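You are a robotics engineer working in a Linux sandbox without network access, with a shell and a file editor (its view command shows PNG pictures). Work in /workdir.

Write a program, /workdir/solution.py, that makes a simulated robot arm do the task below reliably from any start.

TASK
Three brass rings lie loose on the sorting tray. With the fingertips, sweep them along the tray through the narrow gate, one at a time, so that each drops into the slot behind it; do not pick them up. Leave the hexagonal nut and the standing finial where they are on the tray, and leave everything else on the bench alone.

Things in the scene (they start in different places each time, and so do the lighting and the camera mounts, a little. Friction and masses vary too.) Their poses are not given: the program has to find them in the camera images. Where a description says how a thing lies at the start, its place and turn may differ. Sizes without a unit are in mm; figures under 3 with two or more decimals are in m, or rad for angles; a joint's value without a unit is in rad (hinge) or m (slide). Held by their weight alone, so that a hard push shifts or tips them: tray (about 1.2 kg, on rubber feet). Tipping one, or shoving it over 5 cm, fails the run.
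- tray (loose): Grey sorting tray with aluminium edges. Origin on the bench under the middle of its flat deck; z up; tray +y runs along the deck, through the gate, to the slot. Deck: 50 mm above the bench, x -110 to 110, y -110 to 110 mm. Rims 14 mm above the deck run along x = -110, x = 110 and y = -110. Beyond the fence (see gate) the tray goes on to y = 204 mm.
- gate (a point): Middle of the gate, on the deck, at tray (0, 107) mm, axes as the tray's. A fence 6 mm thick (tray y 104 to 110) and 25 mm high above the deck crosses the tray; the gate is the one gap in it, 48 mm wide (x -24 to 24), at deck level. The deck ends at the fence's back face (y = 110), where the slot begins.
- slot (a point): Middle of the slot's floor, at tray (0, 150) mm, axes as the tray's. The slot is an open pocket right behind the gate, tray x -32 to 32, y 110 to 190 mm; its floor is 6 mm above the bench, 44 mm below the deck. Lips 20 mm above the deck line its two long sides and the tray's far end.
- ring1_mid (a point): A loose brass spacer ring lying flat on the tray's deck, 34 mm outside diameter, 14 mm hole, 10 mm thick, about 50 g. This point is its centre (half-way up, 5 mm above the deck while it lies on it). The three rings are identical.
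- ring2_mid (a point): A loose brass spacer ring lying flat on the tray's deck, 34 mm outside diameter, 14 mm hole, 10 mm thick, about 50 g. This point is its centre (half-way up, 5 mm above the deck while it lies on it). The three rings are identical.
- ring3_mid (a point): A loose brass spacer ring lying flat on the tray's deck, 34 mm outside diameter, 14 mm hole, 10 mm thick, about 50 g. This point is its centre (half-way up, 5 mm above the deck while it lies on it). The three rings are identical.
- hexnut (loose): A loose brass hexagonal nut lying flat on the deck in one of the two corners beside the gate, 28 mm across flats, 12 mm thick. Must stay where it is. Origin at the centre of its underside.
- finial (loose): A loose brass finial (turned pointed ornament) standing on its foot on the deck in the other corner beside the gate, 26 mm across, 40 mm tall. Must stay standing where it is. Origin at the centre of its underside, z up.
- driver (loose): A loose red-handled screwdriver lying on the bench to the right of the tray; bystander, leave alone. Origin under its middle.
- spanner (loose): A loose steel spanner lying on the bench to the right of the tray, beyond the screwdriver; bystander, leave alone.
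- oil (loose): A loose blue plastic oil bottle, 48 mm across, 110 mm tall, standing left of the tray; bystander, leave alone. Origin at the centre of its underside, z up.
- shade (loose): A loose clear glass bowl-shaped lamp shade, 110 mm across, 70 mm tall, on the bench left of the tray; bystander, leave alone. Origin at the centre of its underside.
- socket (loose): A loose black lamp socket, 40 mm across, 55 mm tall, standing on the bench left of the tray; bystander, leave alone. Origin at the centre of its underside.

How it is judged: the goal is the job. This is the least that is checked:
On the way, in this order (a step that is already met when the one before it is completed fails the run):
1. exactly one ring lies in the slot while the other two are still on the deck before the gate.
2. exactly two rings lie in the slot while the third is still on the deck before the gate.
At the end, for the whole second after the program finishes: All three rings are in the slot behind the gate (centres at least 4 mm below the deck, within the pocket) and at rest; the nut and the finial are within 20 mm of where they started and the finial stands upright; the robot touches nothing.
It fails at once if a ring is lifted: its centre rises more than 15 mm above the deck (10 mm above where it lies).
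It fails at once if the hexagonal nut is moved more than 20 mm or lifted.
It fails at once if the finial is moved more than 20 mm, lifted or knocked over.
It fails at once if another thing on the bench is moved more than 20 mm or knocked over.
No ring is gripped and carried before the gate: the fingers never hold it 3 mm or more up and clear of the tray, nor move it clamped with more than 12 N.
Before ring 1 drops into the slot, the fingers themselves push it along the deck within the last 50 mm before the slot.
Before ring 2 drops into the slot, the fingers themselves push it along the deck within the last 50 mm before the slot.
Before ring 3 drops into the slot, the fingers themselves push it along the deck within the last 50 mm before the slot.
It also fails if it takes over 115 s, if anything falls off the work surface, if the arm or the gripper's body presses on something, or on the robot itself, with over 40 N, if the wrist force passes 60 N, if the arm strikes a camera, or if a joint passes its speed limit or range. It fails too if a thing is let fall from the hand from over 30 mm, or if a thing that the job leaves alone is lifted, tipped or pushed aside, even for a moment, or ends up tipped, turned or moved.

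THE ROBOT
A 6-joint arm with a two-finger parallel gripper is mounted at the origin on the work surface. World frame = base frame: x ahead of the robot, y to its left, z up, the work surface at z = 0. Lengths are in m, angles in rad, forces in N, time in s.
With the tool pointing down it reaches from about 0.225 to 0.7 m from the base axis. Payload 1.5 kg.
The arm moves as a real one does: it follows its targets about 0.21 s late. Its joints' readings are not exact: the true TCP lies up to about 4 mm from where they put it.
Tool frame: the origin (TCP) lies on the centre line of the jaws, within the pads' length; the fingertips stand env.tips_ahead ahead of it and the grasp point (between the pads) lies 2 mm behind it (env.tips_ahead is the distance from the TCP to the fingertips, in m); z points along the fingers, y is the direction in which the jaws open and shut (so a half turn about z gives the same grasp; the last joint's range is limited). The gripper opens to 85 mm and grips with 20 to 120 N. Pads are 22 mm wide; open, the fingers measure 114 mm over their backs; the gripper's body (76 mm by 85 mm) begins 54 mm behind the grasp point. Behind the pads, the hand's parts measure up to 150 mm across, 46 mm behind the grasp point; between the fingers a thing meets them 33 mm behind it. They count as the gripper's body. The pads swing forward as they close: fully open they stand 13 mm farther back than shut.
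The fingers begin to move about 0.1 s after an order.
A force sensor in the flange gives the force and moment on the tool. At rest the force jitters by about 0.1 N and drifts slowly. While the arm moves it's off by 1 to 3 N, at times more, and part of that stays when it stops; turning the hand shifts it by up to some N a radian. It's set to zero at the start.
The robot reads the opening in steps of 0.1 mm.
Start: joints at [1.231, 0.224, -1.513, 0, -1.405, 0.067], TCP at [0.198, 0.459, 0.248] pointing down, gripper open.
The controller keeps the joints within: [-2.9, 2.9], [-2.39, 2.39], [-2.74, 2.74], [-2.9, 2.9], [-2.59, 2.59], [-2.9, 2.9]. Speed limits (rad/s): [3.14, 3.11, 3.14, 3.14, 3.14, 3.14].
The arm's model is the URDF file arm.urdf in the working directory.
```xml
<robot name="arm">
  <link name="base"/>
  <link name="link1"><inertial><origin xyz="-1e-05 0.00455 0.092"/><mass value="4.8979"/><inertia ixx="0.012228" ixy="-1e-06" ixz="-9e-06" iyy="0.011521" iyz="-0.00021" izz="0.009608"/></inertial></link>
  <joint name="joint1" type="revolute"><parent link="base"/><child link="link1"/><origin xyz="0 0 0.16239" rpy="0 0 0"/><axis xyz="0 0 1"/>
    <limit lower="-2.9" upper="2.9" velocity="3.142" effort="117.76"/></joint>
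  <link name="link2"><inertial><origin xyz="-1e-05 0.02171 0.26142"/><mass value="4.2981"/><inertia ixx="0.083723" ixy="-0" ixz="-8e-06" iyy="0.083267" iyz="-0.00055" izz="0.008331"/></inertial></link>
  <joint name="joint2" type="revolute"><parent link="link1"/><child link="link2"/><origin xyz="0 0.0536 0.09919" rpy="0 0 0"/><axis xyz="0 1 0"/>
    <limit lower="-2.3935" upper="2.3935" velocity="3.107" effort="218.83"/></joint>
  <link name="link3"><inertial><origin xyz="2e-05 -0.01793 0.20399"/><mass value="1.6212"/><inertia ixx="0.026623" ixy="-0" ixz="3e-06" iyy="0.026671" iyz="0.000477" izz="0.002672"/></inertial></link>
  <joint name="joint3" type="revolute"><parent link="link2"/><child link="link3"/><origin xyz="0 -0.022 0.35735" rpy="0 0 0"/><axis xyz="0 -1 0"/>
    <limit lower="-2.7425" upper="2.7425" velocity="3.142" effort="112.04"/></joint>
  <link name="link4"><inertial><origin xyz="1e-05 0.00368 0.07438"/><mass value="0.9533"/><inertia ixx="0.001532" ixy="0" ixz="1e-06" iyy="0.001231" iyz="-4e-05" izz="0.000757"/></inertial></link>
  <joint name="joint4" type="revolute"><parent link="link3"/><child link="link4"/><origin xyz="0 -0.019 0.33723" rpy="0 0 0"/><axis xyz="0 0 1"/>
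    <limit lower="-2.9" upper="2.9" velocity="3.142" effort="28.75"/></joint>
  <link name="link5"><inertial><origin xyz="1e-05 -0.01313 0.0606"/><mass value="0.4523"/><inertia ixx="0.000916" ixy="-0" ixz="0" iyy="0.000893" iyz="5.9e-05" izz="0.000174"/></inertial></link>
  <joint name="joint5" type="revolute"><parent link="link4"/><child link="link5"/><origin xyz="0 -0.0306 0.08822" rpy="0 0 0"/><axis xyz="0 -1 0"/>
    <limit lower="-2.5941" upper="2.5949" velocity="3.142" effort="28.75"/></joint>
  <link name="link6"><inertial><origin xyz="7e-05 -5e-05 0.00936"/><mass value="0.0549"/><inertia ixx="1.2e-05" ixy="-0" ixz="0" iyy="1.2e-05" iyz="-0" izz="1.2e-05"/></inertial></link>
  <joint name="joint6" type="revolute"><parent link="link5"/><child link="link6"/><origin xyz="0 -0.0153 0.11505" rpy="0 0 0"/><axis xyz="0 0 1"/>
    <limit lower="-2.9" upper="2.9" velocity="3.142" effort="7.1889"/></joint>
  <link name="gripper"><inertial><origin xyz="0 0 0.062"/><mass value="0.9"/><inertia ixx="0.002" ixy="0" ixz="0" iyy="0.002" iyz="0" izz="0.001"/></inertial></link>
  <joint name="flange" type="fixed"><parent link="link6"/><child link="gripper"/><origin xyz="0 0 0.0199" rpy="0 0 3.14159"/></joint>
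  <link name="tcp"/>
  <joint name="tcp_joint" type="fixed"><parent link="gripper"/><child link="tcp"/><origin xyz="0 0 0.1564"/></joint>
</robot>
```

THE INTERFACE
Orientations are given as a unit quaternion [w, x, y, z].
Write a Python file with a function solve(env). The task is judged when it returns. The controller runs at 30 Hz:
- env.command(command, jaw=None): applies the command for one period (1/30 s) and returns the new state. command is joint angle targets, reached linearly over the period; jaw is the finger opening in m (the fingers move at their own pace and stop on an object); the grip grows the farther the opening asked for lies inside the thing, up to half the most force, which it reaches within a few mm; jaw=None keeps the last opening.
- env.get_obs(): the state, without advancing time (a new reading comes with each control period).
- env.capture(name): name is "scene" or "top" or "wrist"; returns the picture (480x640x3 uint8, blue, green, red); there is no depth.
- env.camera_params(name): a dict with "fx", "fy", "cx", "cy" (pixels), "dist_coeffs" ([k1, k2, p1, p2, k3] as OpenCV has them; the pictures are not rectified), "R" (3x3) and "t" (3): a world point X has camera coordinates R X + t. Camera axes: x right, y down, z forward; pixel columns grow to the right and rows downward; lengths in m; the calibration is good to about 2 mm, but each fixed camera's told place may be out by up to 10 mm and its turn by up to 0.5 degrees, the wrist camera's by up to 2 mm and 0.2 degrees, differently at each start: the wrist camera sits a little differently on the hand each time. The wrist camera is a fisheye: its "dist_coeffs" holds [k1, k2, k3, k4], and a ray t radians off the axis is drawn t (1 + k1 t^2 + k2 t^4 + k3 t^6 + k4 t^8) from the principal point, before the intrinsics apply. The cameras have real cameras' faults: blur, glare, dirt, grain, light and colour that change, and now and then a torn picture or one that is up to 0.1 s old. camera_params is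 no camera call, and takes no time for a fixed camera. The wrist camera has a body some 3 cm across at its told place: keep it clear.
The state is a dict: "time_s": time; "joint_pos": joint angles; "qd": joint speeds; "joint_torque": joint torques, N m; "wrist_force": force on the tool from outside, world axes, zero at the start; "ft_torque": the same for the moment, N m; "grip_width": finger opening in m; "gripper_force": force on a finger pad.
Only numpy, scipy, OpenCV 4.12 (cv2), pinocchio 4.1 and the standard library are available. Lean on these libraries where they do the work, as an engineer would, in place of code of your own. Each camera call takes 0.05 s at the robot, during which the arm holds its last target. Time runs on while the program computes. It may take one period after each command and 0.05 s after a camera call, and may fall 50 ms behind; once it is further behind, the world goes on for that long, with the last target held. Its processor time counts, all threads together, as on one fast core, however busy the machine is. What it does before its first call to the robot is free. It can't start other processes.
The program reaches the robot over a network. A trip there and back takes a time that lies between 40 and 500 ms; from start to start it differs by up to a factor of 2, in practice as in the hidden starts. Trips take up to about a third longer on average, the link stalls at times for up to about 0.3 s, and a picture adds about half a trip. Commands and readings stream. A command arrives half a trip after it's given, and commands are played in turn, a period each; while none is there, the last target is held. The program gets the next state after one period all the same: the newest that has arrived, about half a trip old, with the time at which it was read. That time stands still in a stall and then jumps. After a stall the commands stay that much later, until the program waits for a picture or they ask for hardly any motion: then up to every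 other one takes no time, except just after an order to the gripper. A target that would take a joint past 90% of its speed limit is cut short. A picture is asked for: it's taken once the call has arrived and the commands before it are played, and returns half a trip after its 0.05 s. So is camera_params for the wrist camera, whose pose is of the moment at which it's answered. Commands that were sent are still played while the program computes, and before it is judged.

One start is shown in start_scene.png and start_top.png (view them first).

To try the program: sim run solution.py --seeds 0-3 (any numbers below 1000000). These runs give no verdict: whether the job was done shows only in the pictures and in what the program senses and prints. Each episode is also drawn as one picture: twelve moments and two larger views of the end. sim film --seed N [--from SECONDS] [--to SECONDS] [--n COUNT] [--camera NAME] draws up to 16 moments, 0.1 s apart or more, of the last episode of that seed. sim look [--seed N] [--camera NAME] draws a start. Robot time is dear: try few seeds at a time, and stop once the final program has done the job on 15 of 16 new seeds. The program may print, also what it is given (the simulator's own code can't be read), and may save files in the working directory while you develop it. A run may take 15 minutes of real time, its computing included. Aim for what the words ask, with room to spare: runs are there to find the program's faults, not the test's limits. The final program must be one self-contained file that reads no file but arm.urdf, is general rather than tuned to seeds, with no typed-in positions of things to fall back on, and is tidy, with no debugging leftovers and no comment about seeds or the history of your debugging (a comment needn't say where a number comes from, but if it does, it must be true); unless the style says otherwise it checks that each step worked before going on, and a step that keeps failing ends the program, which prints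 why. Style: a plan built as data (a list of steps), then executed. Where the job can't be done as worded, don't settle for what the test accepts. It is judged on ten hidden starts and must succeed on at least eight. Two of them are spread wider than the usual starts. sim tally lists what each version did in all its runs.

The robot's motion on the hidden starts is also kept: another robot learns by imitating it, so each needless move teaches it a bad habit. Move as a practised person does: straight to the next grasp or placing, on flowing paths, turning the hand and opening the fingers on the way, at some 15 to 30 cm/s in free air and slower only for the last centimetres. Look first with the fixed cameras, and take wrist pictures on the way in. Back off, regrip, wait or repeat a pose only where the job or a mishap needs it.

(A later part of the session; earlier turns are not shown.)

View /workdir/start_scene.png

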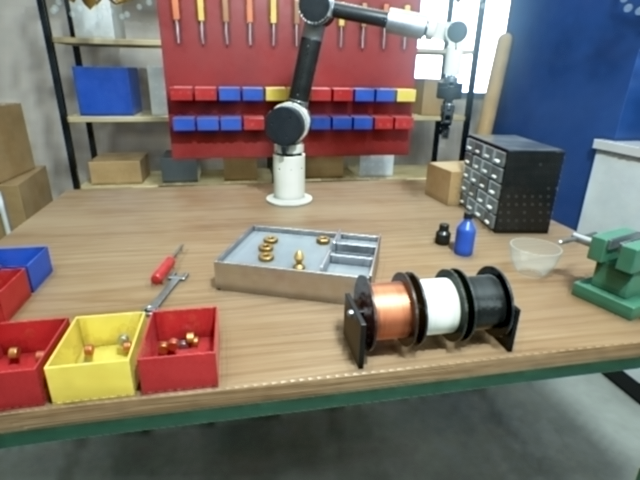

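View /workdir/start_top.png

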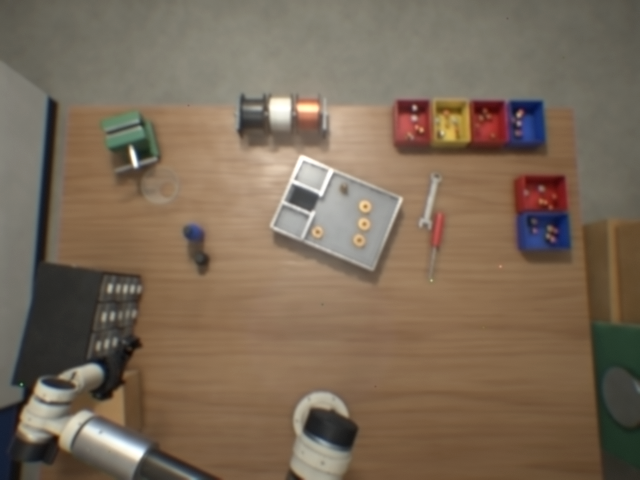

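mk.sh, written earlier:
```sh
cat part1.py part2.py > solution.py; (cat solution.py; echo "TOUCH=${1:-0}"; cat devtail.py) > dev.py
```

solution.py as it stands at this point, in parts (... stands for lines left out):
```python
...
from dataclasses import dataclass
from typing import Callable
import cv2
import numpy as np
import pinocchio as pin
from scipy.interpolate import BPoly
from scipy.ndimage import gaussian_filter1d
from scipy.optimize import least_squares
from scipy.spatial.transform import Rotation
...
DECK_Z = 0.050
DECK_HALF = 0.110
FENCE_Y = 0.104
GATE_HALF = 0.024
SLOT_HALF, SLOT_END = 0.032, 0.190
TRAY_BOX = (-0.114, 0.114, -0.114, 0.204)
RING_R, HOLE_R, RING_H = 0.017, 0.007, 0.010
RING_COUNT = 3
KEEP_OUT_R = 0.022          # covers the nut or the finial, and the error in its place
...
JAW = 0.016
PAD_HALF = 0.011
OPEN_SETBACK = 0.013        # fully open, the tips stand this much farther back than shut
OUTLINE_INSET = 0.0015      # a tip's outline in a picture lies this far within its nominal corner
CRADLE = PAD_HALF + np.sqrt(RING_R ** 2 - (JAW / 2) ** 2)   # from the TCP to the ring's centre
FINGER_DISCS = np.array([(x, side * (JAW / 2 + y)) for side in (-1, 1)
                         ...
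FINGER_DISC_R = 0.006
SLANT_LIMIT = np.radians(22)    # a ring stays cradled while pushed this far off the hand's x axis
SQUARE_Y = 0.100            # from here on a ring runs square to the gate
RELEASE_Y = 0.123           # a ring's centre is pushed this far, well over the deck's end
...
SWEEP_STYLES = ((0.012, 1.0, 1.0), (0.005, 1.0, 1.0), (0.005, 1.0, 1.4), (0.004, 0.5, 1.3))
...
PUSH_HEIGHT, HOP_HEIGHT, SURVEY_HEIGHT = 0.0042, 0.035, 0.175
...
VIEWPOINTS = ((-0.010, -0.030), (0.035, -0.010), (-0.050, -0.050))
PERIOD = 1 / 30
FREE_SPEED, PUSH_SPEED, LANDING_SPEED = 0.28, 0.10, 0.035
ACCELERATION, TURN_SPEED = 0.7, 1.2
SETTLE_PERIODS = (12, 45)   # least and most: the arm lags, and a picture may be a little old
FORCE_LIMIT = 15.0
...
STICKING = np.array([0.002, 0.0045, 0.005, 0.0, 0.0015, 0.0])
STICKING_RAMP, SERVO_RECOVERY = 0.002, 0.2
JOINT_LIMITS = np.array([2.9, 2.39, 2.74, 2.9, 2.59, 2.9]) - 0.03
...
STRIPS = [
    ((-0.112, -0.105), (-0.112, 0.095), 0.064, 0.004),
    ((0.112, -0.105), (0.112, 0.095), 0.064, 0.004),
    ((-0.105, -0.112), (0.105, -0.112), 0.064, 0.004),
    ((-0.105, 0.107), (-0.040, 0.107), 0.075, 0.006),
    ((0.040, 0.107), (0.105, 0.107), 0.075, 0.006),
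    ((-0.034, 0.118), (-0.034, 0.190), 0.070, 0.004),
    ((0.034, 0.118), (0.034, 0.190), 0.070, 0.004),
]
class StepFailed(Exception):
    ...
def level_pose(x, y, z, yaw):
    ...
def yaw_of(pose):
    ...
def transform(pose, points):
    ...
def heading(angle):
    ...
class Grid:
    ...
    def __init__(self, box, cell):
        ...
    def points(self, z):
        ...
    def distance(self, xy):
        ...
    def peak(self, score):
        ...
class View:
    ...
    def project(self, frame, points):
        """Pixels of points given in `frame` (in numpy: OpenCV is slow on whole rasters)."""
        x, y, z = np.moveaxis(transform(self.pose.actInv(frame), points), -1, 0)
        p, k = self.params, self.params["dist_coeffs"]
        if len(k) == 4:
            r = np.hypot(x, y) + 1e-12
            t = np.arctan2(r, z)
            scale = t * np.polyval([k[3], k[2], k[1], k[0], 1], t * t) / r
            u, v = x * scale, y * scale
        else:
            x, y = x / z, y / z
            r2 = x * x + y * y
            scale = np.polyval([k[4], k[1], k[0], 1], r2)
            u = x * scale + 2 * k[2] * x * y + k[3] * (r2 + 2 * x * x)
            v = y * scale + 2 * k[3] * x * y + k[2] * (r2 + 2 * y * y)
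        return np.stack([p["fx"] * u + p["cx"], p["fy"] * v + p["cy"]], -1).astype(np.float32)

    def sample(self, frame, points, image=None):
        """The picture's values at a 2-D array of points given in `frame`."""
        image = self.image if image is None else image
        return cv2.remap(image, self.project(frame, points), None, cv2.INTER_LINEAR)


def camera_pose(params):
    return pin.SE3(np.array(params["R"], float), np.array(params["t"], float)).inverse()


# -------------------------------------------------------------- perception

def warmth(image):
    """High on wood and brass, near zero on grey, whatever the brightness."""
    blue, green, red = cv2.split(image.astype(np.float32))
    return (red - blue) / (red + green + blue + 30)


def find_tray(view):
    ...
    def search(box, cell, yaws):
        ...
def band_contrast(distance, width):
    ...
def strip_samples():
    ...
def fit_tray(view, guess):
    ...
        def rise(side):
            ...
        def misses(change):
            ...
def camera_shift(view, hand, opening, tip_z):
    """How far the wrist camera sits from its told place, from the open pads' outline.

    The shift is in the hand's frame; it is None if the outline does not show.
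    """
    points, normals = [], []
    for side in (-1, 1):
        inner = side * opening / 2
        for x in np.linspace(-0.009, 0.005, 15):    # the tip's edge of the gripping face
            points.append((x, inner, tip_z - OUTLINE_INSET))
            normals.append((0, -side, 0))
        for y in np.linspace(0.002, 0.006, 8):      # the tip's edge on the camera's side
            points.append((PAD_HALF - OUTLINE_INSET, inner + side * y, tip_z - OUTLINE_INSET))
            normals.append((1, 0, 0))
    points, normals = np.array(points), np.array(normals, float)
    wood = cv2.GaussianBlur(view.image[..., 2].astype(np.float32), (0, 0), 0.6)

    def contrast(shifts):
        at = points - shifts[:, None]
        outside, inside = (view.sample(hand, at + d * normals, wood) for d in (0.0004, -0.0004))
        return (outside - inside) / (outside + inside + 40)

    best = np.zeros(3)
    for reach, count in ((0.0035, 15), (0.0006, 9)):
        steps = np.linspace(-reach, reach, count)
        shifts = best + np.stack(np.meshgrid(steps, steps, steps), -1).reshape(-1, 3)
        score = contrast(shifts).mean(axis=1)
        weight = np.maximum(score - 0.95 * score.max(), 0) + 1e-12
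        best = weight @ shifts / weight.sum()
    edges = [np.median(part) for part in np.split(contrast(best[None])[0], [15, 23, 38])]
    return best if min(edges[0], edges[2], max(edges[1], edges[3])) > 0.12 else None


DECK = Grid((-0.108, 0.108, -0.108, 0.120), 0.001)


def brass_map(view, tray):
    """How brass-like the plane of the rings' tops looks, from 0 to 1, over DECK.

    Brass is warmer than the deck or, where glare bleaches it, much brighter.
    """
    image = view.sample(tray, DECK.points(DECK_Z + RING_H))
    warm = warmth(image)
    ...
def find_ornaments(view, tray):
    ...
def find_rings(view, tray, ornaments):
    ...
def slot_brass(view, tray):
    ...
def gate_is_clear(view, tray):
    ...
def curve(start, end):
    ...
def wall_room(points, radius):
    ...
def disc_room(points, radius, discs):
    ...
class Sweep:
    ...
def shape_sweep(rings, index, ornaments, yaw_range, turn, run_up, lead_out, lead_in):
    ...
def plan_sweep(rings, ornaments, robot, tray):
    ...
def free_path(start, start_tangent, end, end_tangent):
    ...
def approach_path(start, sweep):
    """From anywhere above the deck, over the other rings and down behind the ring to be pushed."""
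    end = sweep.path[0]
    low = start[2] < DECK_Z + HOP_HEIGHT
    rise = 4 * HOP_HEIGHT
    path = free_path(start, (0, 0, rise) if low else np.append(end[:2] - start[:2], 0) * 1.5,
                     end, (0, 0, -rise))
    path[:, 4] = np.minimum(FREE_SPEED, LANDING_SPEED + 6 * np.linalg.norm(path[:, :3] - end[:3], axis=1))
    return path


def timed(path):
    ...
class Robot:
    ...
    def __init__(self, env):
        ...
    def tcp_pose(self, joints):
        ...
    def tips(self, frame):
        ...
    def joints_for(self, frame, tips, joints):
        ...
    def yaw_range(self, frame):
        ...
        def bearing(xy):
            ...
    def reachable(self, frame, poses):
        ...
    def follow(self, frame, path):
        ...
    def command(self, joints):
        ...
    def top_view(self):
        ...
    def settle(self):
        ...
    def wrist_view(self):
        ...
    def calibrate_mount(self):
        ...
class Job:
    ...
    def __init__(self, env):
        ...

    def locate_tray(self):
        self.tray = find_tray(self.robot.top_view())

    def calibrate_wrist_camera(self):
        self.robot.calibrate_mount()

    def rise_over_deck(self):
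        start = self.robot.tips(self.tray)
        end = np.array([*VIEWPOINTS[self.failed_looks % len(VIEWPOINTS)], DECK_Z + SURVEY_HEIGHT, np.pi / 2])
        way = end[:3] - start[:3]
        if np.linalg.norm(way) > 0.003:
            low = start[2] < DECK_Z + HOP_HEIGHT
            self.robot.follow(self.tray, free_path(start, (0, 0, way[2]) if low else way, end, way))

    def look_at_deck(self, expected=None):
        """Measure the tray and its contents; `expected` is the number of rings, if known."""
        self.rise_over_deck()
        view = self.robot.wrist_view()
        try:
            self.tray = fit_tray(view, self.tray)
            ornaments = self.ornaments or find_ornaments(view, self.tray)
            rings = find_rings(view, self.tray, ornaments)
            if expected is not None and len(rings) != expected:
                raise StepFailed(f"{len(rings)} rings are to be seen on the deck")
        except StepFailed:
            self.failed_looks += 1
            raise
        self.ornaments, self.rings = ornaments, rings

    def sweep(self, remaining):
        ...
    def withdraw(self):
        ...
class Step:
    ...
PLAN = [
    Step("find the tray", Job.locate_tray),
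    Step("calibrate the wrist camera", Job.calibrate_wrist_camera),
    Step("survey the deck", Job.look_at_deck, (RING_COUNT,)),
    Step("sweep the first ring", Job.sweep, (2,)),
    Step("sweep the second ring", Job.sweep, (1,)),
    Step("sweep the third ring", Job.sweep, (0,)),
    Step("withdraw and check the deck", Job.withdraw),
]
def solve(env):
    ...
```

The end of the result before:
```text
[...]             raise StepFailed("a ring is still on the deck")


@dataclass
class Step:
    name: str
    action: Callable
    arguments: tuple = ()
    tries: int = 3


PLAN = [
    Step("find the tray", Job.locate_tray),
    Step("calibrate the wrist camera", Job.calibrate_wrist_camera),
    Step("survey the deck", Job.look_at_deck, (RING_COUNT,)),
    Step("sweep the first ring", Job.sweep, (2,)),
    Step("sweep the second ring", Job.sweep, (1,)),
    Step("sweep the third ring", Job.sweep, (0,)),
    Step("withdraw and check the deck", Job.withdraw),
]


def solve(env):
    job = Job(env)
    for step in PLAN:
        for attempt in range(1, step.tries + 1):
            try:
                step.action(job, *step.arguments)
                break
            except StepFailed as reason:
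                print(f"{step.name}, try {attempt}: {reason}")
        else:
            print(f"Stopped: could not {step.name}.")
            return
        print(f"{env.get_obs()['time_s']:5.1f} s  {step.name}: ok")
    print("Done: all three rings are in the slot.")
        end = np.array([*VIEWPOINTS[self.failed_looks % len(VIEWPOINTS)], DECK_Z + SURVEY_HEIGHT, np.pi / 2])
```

```bash
cd /workdir; python3 - <<'E'
s=open('solution.py').read()
a=s.index('        """Pixels of points'); b=s.index('    def sample(')
s=s[:a]+'''        """Pixels of points given in `frame`."""
        p, k = self.params, np.array(self.params["dist_coeffs"], float)
        matrix = np.array([[p["fx"], 0, p["cx"]], [0, p["fy"], p["cy"]], [0, 0, 1]])
        rays = transform(self.pose.actInv(frame), points.reshape(-1, 3))[:, None]
        if len(k) == 4:
            pixels = cv2.fisheye.distortPoints(rays[..., :2] / rays[..., 2:], matrix, k)
        else:
            pixels = cv2.projectPoints(rays, np.zeros(3), np.zeros(3), matrix, k)[0]
        return pixels.reshape(*points.shape[:-1], 2).astype(np.float32)

'''+s[b:]
s=s.replace("""        end = np.array([*VIEWPOINTS[self.failed_looks % len(VIEWPOINTS)], DECK_Z + SURVEY_HEIGHT, np.pi / 2])""","""        viewpoint = VIEWPOINTS[self.failed_looks % len(VIEWPOINTS)]
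        end = np.array([*viewpoint, DECK_Z + SURVEY_HEIGHT, np.pi / 2])""")
s=s.replace("""    path[:, 4] = np.minimum(FREE_SPEED, LANDING_SPEED + 6 * np.linalg.norm(path[:, :3] - end[:3], axis=1))""","""    to_go = np.linalg.norm(path[:, :3] - end[:3], axis=1)
    path[:, 4] = np.minimum(FREE_SPEED, LANDING_SPEED + 6 * to_go)""")
s=s.replace("DECK = Grid((-0.108, 0.108, -0.108, 0.120), 0.001)\n\n\n","").replace("def warmth(image)","DECK = Grid((-0.108, 0.108, -0.108, 0.120), 0.001)\n\n\ndef warmth(image)")
s=s.replace('''    points, normals = np.array(points), np.array(normals, float)
    wood = cv2''','''    points, normals = np.array(points), np.array(normals, float)
    red = cv2''').replace("normals, wood) for","normals, red) for")
s=s.replace("def rise_over_deck","def go_to_viewpoint").replace("self.rise_over_deck()","self.go_to_viewpoint()")
open('solution.py','w').write(s)
E
cat > t8.py <<'E'
from solution import *
import pickle,glob,time
for f in sorted(glob.glob('data/run*')):
    r,log,T=pickle.load(open(f,'rb')); V=[View(x[1],x[2],pin.SE3(x[3])) for x in r]
    t0=time.process_time(); g=find_tray(V[0]); t1=time.process_time(); t=fit_tray(V[2],g); o=find_ornaments(V[2],t); R=find_rings(V[2],t,o)
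    print(t.translation.round(4),np.round(o,3).tolist(),np.round(R,3).tolist(),t1-t0,time.process_time()-t1,find_rings(V[6],t,o))
E
python3 t8.py && sim run solution.py --seeds 100-103
```

```text
[ 0.4886 -0.0164  0.0018] [[-0.075, 0.063], [0.074, 0.061]] [[-0.005, -0.036], [0.062, -0.025], [-0.062, -0.039]] 0.637076985 0.3749938840000002 []
[ 0.5484 -0.0067  0.0017] [[-0.076, 0.057], [0.07, 0.05]] [[-0.059, -0.042], [0.009, -0.032], [0.058, -0.042]] 0.5962066399999997 0.293116446 []
[ 0.5601 -0.1325  0.0017] [[-0.08, 0.066], [0.074, 0.071]] [[-0.058, -0.041], [-0.006, -0.038], [0.063, -0.039]] 0.574563189 0.3377713810000005 []
[0.5793 0.0881 0.002 ] [[-0.073, 0.054], [0.075, 0.065]] [[-0.048, -0.034], [-0.008, -0.036], [0.048, -0.041]] 0.6799938509999999 0.3735025900000002 []
seed 100: ran (25.56 s, 0.47 s of it while the program computed)
  peaks (forces smoothed over 0.04 s; joint_speed as a share of its limit): {'wrist_N': 0.91, 'joint_speed': 0.36}
  printed:
      1.1 s  find the tray: ok
      1.7 s  calibrate the wrist camera: ok
      6.5 s  survey the deck: ok
     11.2 s  sweep the first ring: ok
     16.2 s  sweep the second ring: ok
     21.3 s  sweep the third ring: ok
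     24.1 s  withdraw and check the deck: ok
    Done: all three rings are in the slot.
seed 101: ran (22.17 s, 0.57 s of it while the program computed)
  peaks (forces smoothed over 0.04 s; joint_speed as a share of its limit): {'wrist_N': 0.96, 'joint_speed': 0.42}
  printed:
      0.8 s  find the tray: ok
      1.2 s  calibrate the wrist camera: ok
      5.1 s  survey the deck: ok
      9.4 s  sweep the first ring: ok
     13.9 s  sweep the second ring: ok
     18.5 s  sweep the third ring: ok
     20.7 s  withdraw and check the deck: ok
    Done: all three rings are in the slot.
seed 102: ran (22.22 s, 0.42 s of it while the program computed)
  peaks (forces smoothed over 0.04 s; joint_speed as a share of its limit): {'wrist_N': 0.92, 'joint_speed': 0.43}
  printed:
      0.7 s  find the tray: ok
      1.1 s  calibrate the wrist camera: ok
      4.6 s  survey the deck: ok
      9.1 s  sweep the first ring: ok
     13.7 s  sweep the second ring: ok
     18.4 s  sweep the third ring: ok
     20.8 s  withdraw and check the deck: ok
    Done: all three rings are in the slot.
seed 103: ran (23.82 s, 0.65 s of it while the program computed)
  peaks (forces smoothed over 0.04 s; joint_speed as a share of its limit): {'wrist_N': 1.0, 'joint_speed': 0.41}
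  printed:
      1.1 s  find the tray: ok
      1.7 s  calibrate the wrist camera: ok
      5.4 s  survey the deck: ok
      9.8 s  sweep the first ring: ok
     14.6 s  sweep the second ring: ok
     19.7 s  sweep the third ring: ok
     22.4 s  withdraw and check the deck: ok
    Done: all three rings are in the slot.
seed 100 drawn, picture: /workdir/pics/film_17_100.png
seed 101 drawn, picture: /workdir/pics/film_17_101.png
seed 102 drawn, picture: /workdir/pics/film_17_102.png
seed 103 drawn, picture: /workdir/pics/film_17_103.png
4 run
```

View /workdir/pics/film_17_100.png

```bash
cd /workdir; sim film --seed 101 --from 5 --to 19 --n 16 --camera wrist
```

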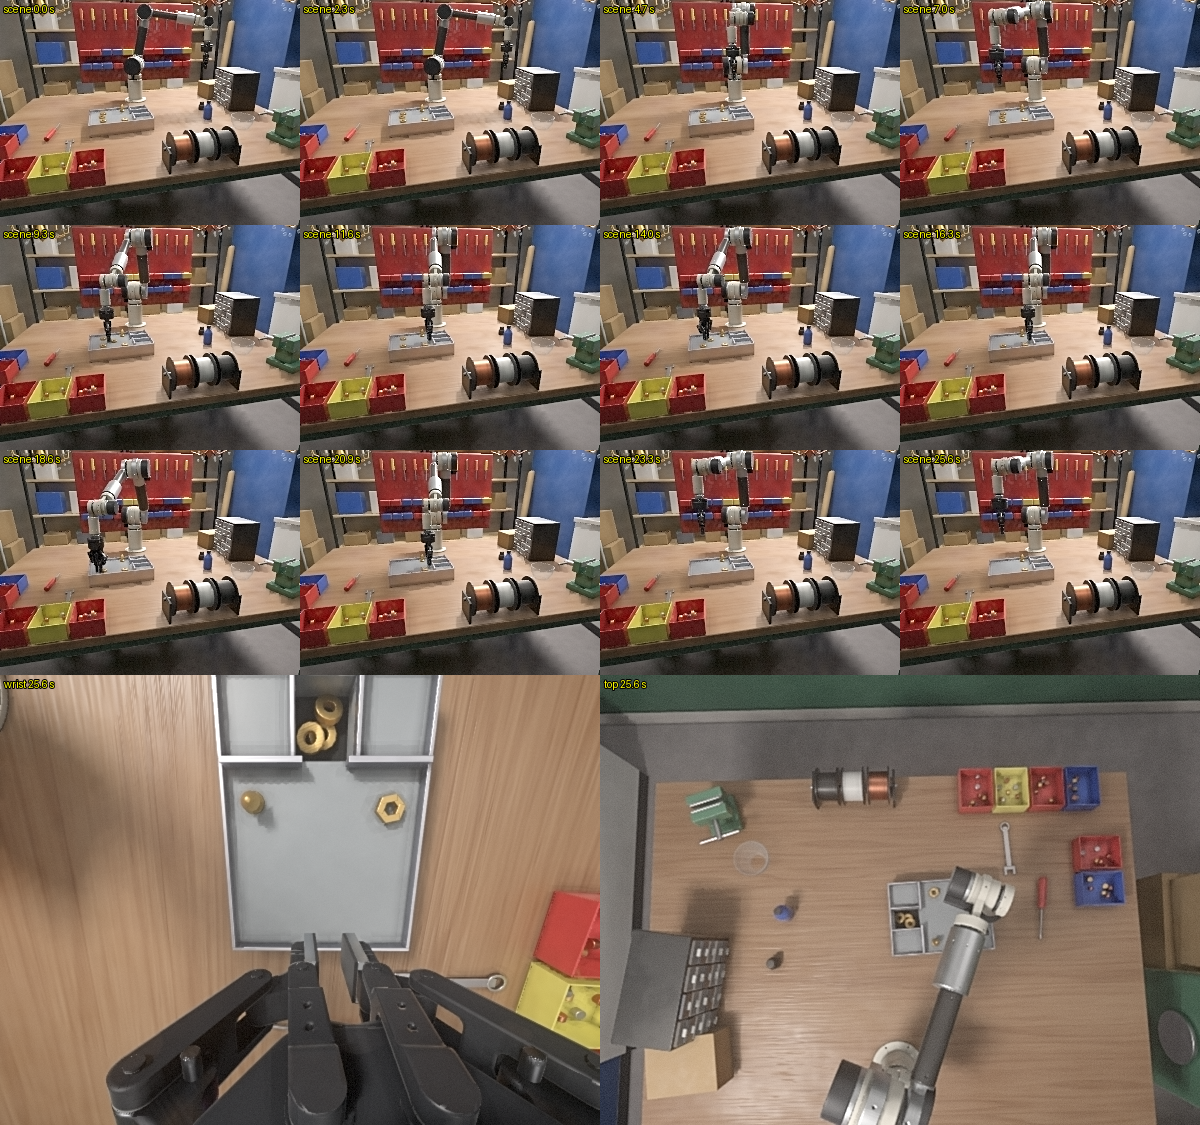

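```text
picture: /workdir/pics/part_1_101.png
```

View /workdir/pics/part_1_101.png

```bash
cd /workdir; sim run solution.py --seeds 104-109 | grep -v ': ok$'
```

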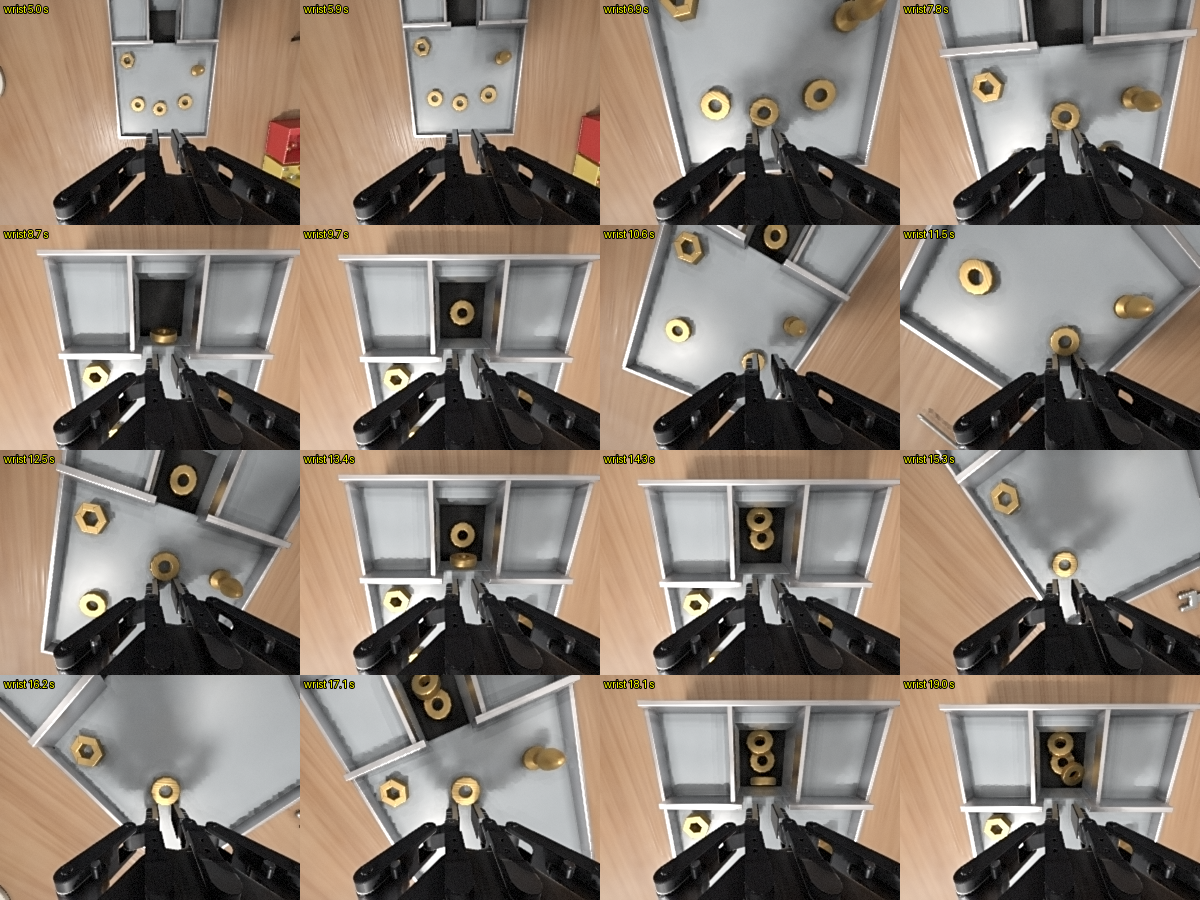

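```text
seed 104: ran (23.98 s, 0.74 s of it while the program computed)
  peaks (forces smoothed over 0.04 s; joint_speed as a share of its limit): {'wrist_N': 0.94, 'joint_speed': 0.45}
  printed:
    Done: all three rings are in the slot.
seed 105: ran (24.57 s, 0.38 s of it while the program computed)
  peaks (forces smoothed over 0.04 s; joint_speed as a share of its limit): {'wrist_N': 1.06, 'joint_speed': 0.37}
  printed:
    Done: all three rings are in the slot.
seed 106: ran (24.02 s, 0.38 s of it while the program computed)
  peaks (forces smoothed over 0.04 s; joint_speed as a share of its limit): {'wrist_N': 1.1, 'joint_speed': 0.35}
  printed:
    Done: all three rings are in the slot.
seed 107: ran (23.92 s, 0.64 s of it while the program computed)
  peaks (forces smoothed over 0.04 s; joint_speed as a share of its limit): {'wrist_N': 1.09, 'joint_speed': 0.38}
  printed:
    Done: all three rings are in the slot.
seed 108: ran (21.85 s, 0.38 s of it while the program computed)
  peaks (forces smoothed over 0.04 s; joint_speed as a share of its limit): {'wrist_N': 0.91, 'joint_speed': 0.4}
  printed:
    Done: all three rings are in the slot.
seed 109: ran (23.86 s, 0.35 s of it while the program computed)
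  peaks (forces smoothed over 0.04 s; joint_speed as a share of its limit): {'wrist_N': 0.99, 'joint_speed': 0.34}
  printed:
    Done: all three rings are in the slot.
seed 104 drawn, picture: /workdir/pics/film_23_104.png
seed 105 drawn, picture: /workdir/pics/film_23_105.png
seed 106 drawn, picture: /workdir/pics/film_23_106.png
seed 107 drawn, picture: /workdir/pics/film_23_107.png
seed 108 drawn, picture: /workdir/pics/film_23_108.png
seed 109 drawn, picture: /workdir/pics/film_23_109.png
6 run
```

```bash
cd /workdir; sim run solution.py --seeds 110-115 | grep -v ': ok$'; python3 - <<'E'
import cv2,glob,numpy as np
I=[]
for s in range(100,116):
    f=glob.glob(f'pics/film_*_{s}.png')[0]; i=cv2.resize(cv2.imread(f)[675:975,180:480],None,fx=1.5,fy=1.5,interpolation=cv2.INTER_CUBIC); cv2.putText(i,str(s),(5,440),0,.8,(0,255,255),2); I.append(i)
cv2.imwrite('m.png',np.vstack([np.hstack(I[i:i+4]) for i in range(0,16,4)]))
E
sim tally
```

View /workdir/m.png

```text
seed 110: ran (25.38 s, 0.57 s of it while the program computed)
  peaks (forces smoothed over 0.04 s; joint_speed as a share of its limit): {'wrist_N': 0.82, 'joint_speed': 0.37}
  printed:
    Done: all three rings are in the slot.
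seed 111: ran (24.07 s, 0.57 s of it while the program computed)
  peaks (forces smoothed over 0.04 s; joint_speed as a share of its limit): {'wrist_N': 0.92, 'joint_speed': 0.37}
  printed:
    Done: all three rings are in the slot.
seed 112: ran (22.02 s, 0.39 s of it while the program computed)
  peaks (forces smoothed over 0.04 s; joint_speed as a share of its limit): {'wrist_N': 0.93, 'joint_speed': 0.41}
  printed:
    Done: all three rings are in the slot.
seed 113: ran (23.69 s, 0.42 s of it while the program computed)
  peaks (forces smoothed over 0.04 s; joint_speed as a share of its limit): {'wrist_N': 0.98, 'joint_speed': 0.36}
  printed:
    Done: all three rings are in the slot.
seed 114: ran (24.06 s, 0.31 s of it while the program computed)
  peaks (forces smoothed over 0.04 s; joint_speed as a share of its limit): {'wrist_N': 0.91, 'joint_speed': 0.35}
  printed:
    Done: all three rings are in the slot.
seed 115: ran (27.88 s, 0.49 s of it while the program computed)
  peaks (forces smoothed over 0.04 s; joint_speed as a share of its limit): {'wrist_N': 1.1, 'joint_speed': 0.31}
  printed:
    sweep the second ring, try 1: the ring was not seen to arrive in the slot
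    Done: all three rings are in the slot.
seed 110 drawn, picture: /workdir/pics/film_29_110.png
seed 111 drawn, picture: /workdir/pics/film_29_111.png
seed 112 drawn, picture: /workdir/pics/film_29_112.png
seed 113 drawn, picture: /workdir/pics/film_29_113.png
seed 114 drawn, picture: /workdir/pics/film_29_114.png
seed 115 drawn, picture: /workdir/pics/film_29_115.png
6 run
version 1, probe.py: 3 runs, on seeds 1-3; peak wrist force 1 N, highest fall 0 mm, largest shift of a thing to be left alone 0 mm
version 2, dev.py: 2 runs, on seeds 1-2; peak wrist force 16 N, highest fall 15 mm, largest shift of a thing to be left alone 0 mm
version 3, dev.py: 4 runs, on seeds 3-6; peak wrist force 20 N, highest fall 16 mm, largest shift of a thing to be left alone 0 mm
version 4, dev.py: 4 runs, on seeds 5-8; peak wrist force 13 N, highest fall 15 mm, largest shift of a thing to be left alone 0 mm
version 5, solution.py as it stands: 16 runs, on seeds 100-115; peak wrist force 1 N, highest fall 15 mm, largest shift of a thing to be left alone 0 mm
```

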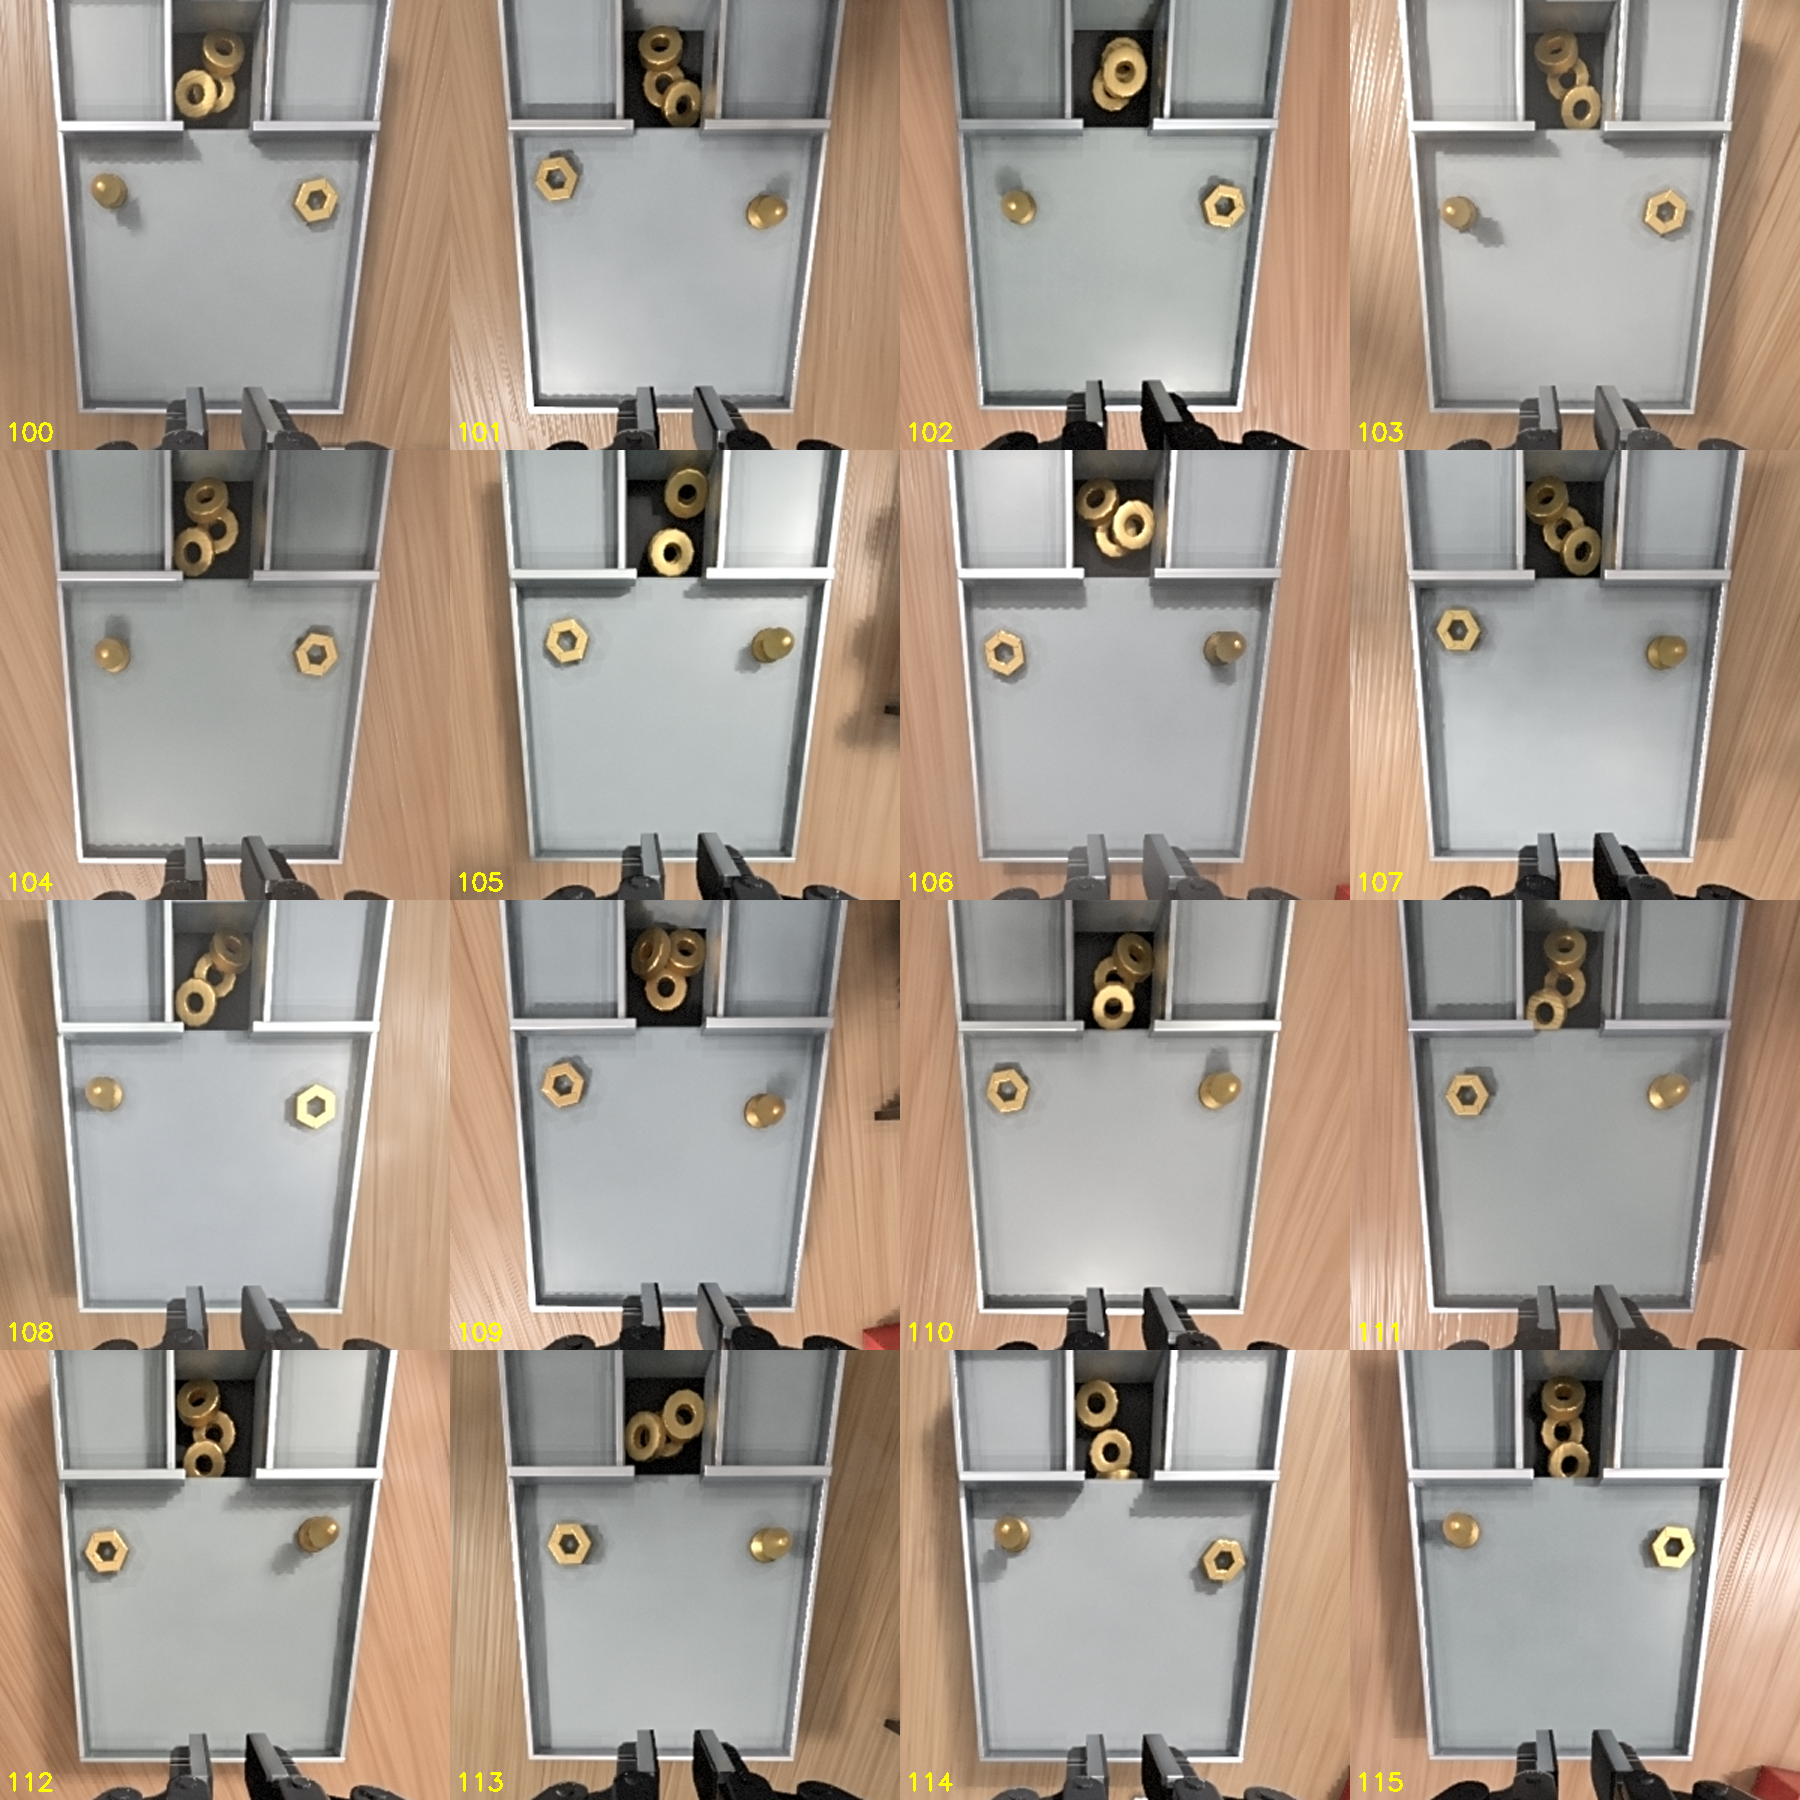

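```bash
cd /workdir; a=$(sim film --seed 105 --from 9.5 --to 21.5 --n 16 --camera wrist | sed 's/picture: //'); b=$(sim film --seed 115 --from 13 --to 16 --n 8 --camera wrist| sed 's/picture: //'); python3 -c "
import cv2,numpy as np
cv2.imwrite('m.png',np.vstack([cv2.imread('$a'),cv2.imread('$b')]))"; grep -n -i "dbg\|seed" solution.py
```

View /workdir/m.png

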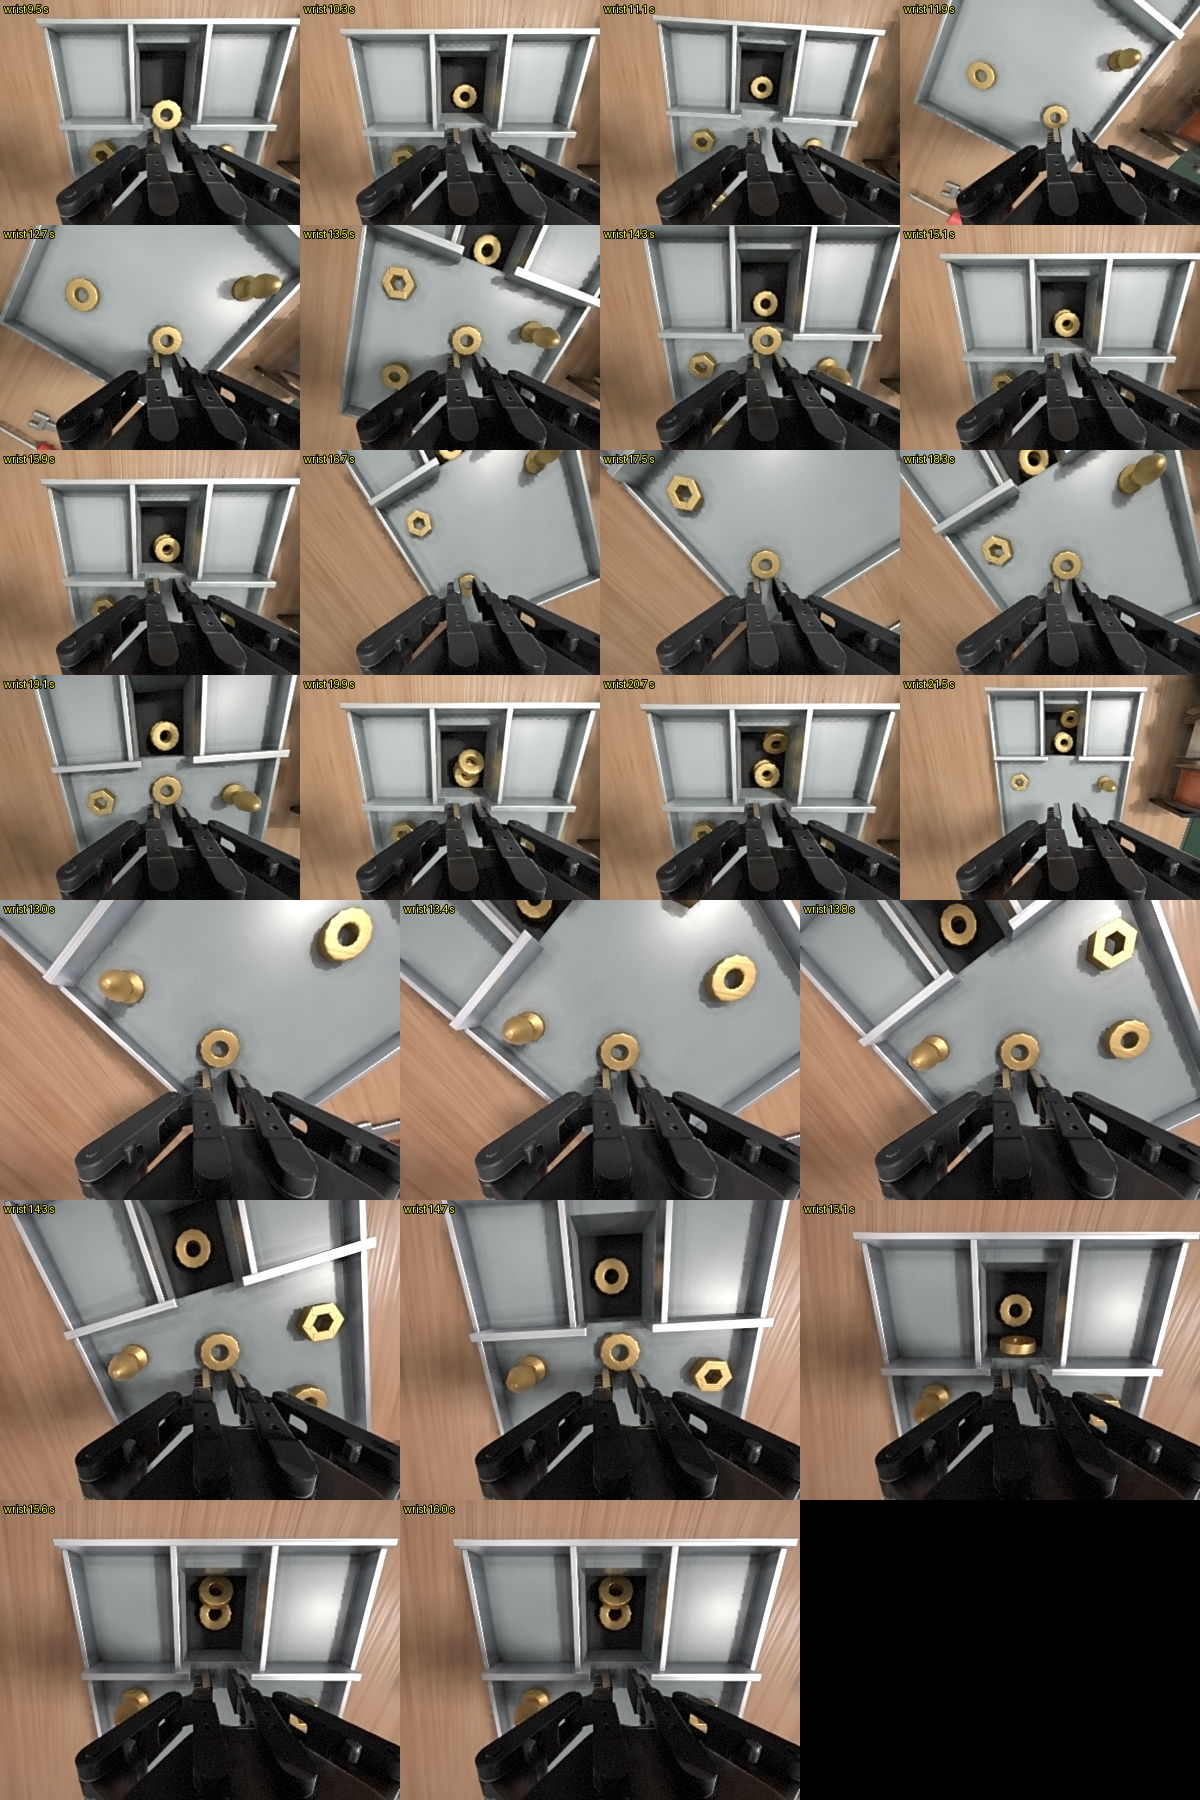

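```bash
cd /workdir; rm -rf part1.py part2.py dev.py devtail.py mk.sh probe.py rect.py t?.py idn*.py pl.py lg.py trk.py show.py fit.npy m.png m2.png data old w tp __pycache__; ls; sim tally | tail -1
```

```text
arm.urdf
pics
solution.py
start_scene.png
start_top.png
version 5, solution.py as it stands: 16 runs, on seeds 100-115; peak wrist force 1 N, highest fall 15 mm, largest shift of a thing to be left alone 0 mm
```

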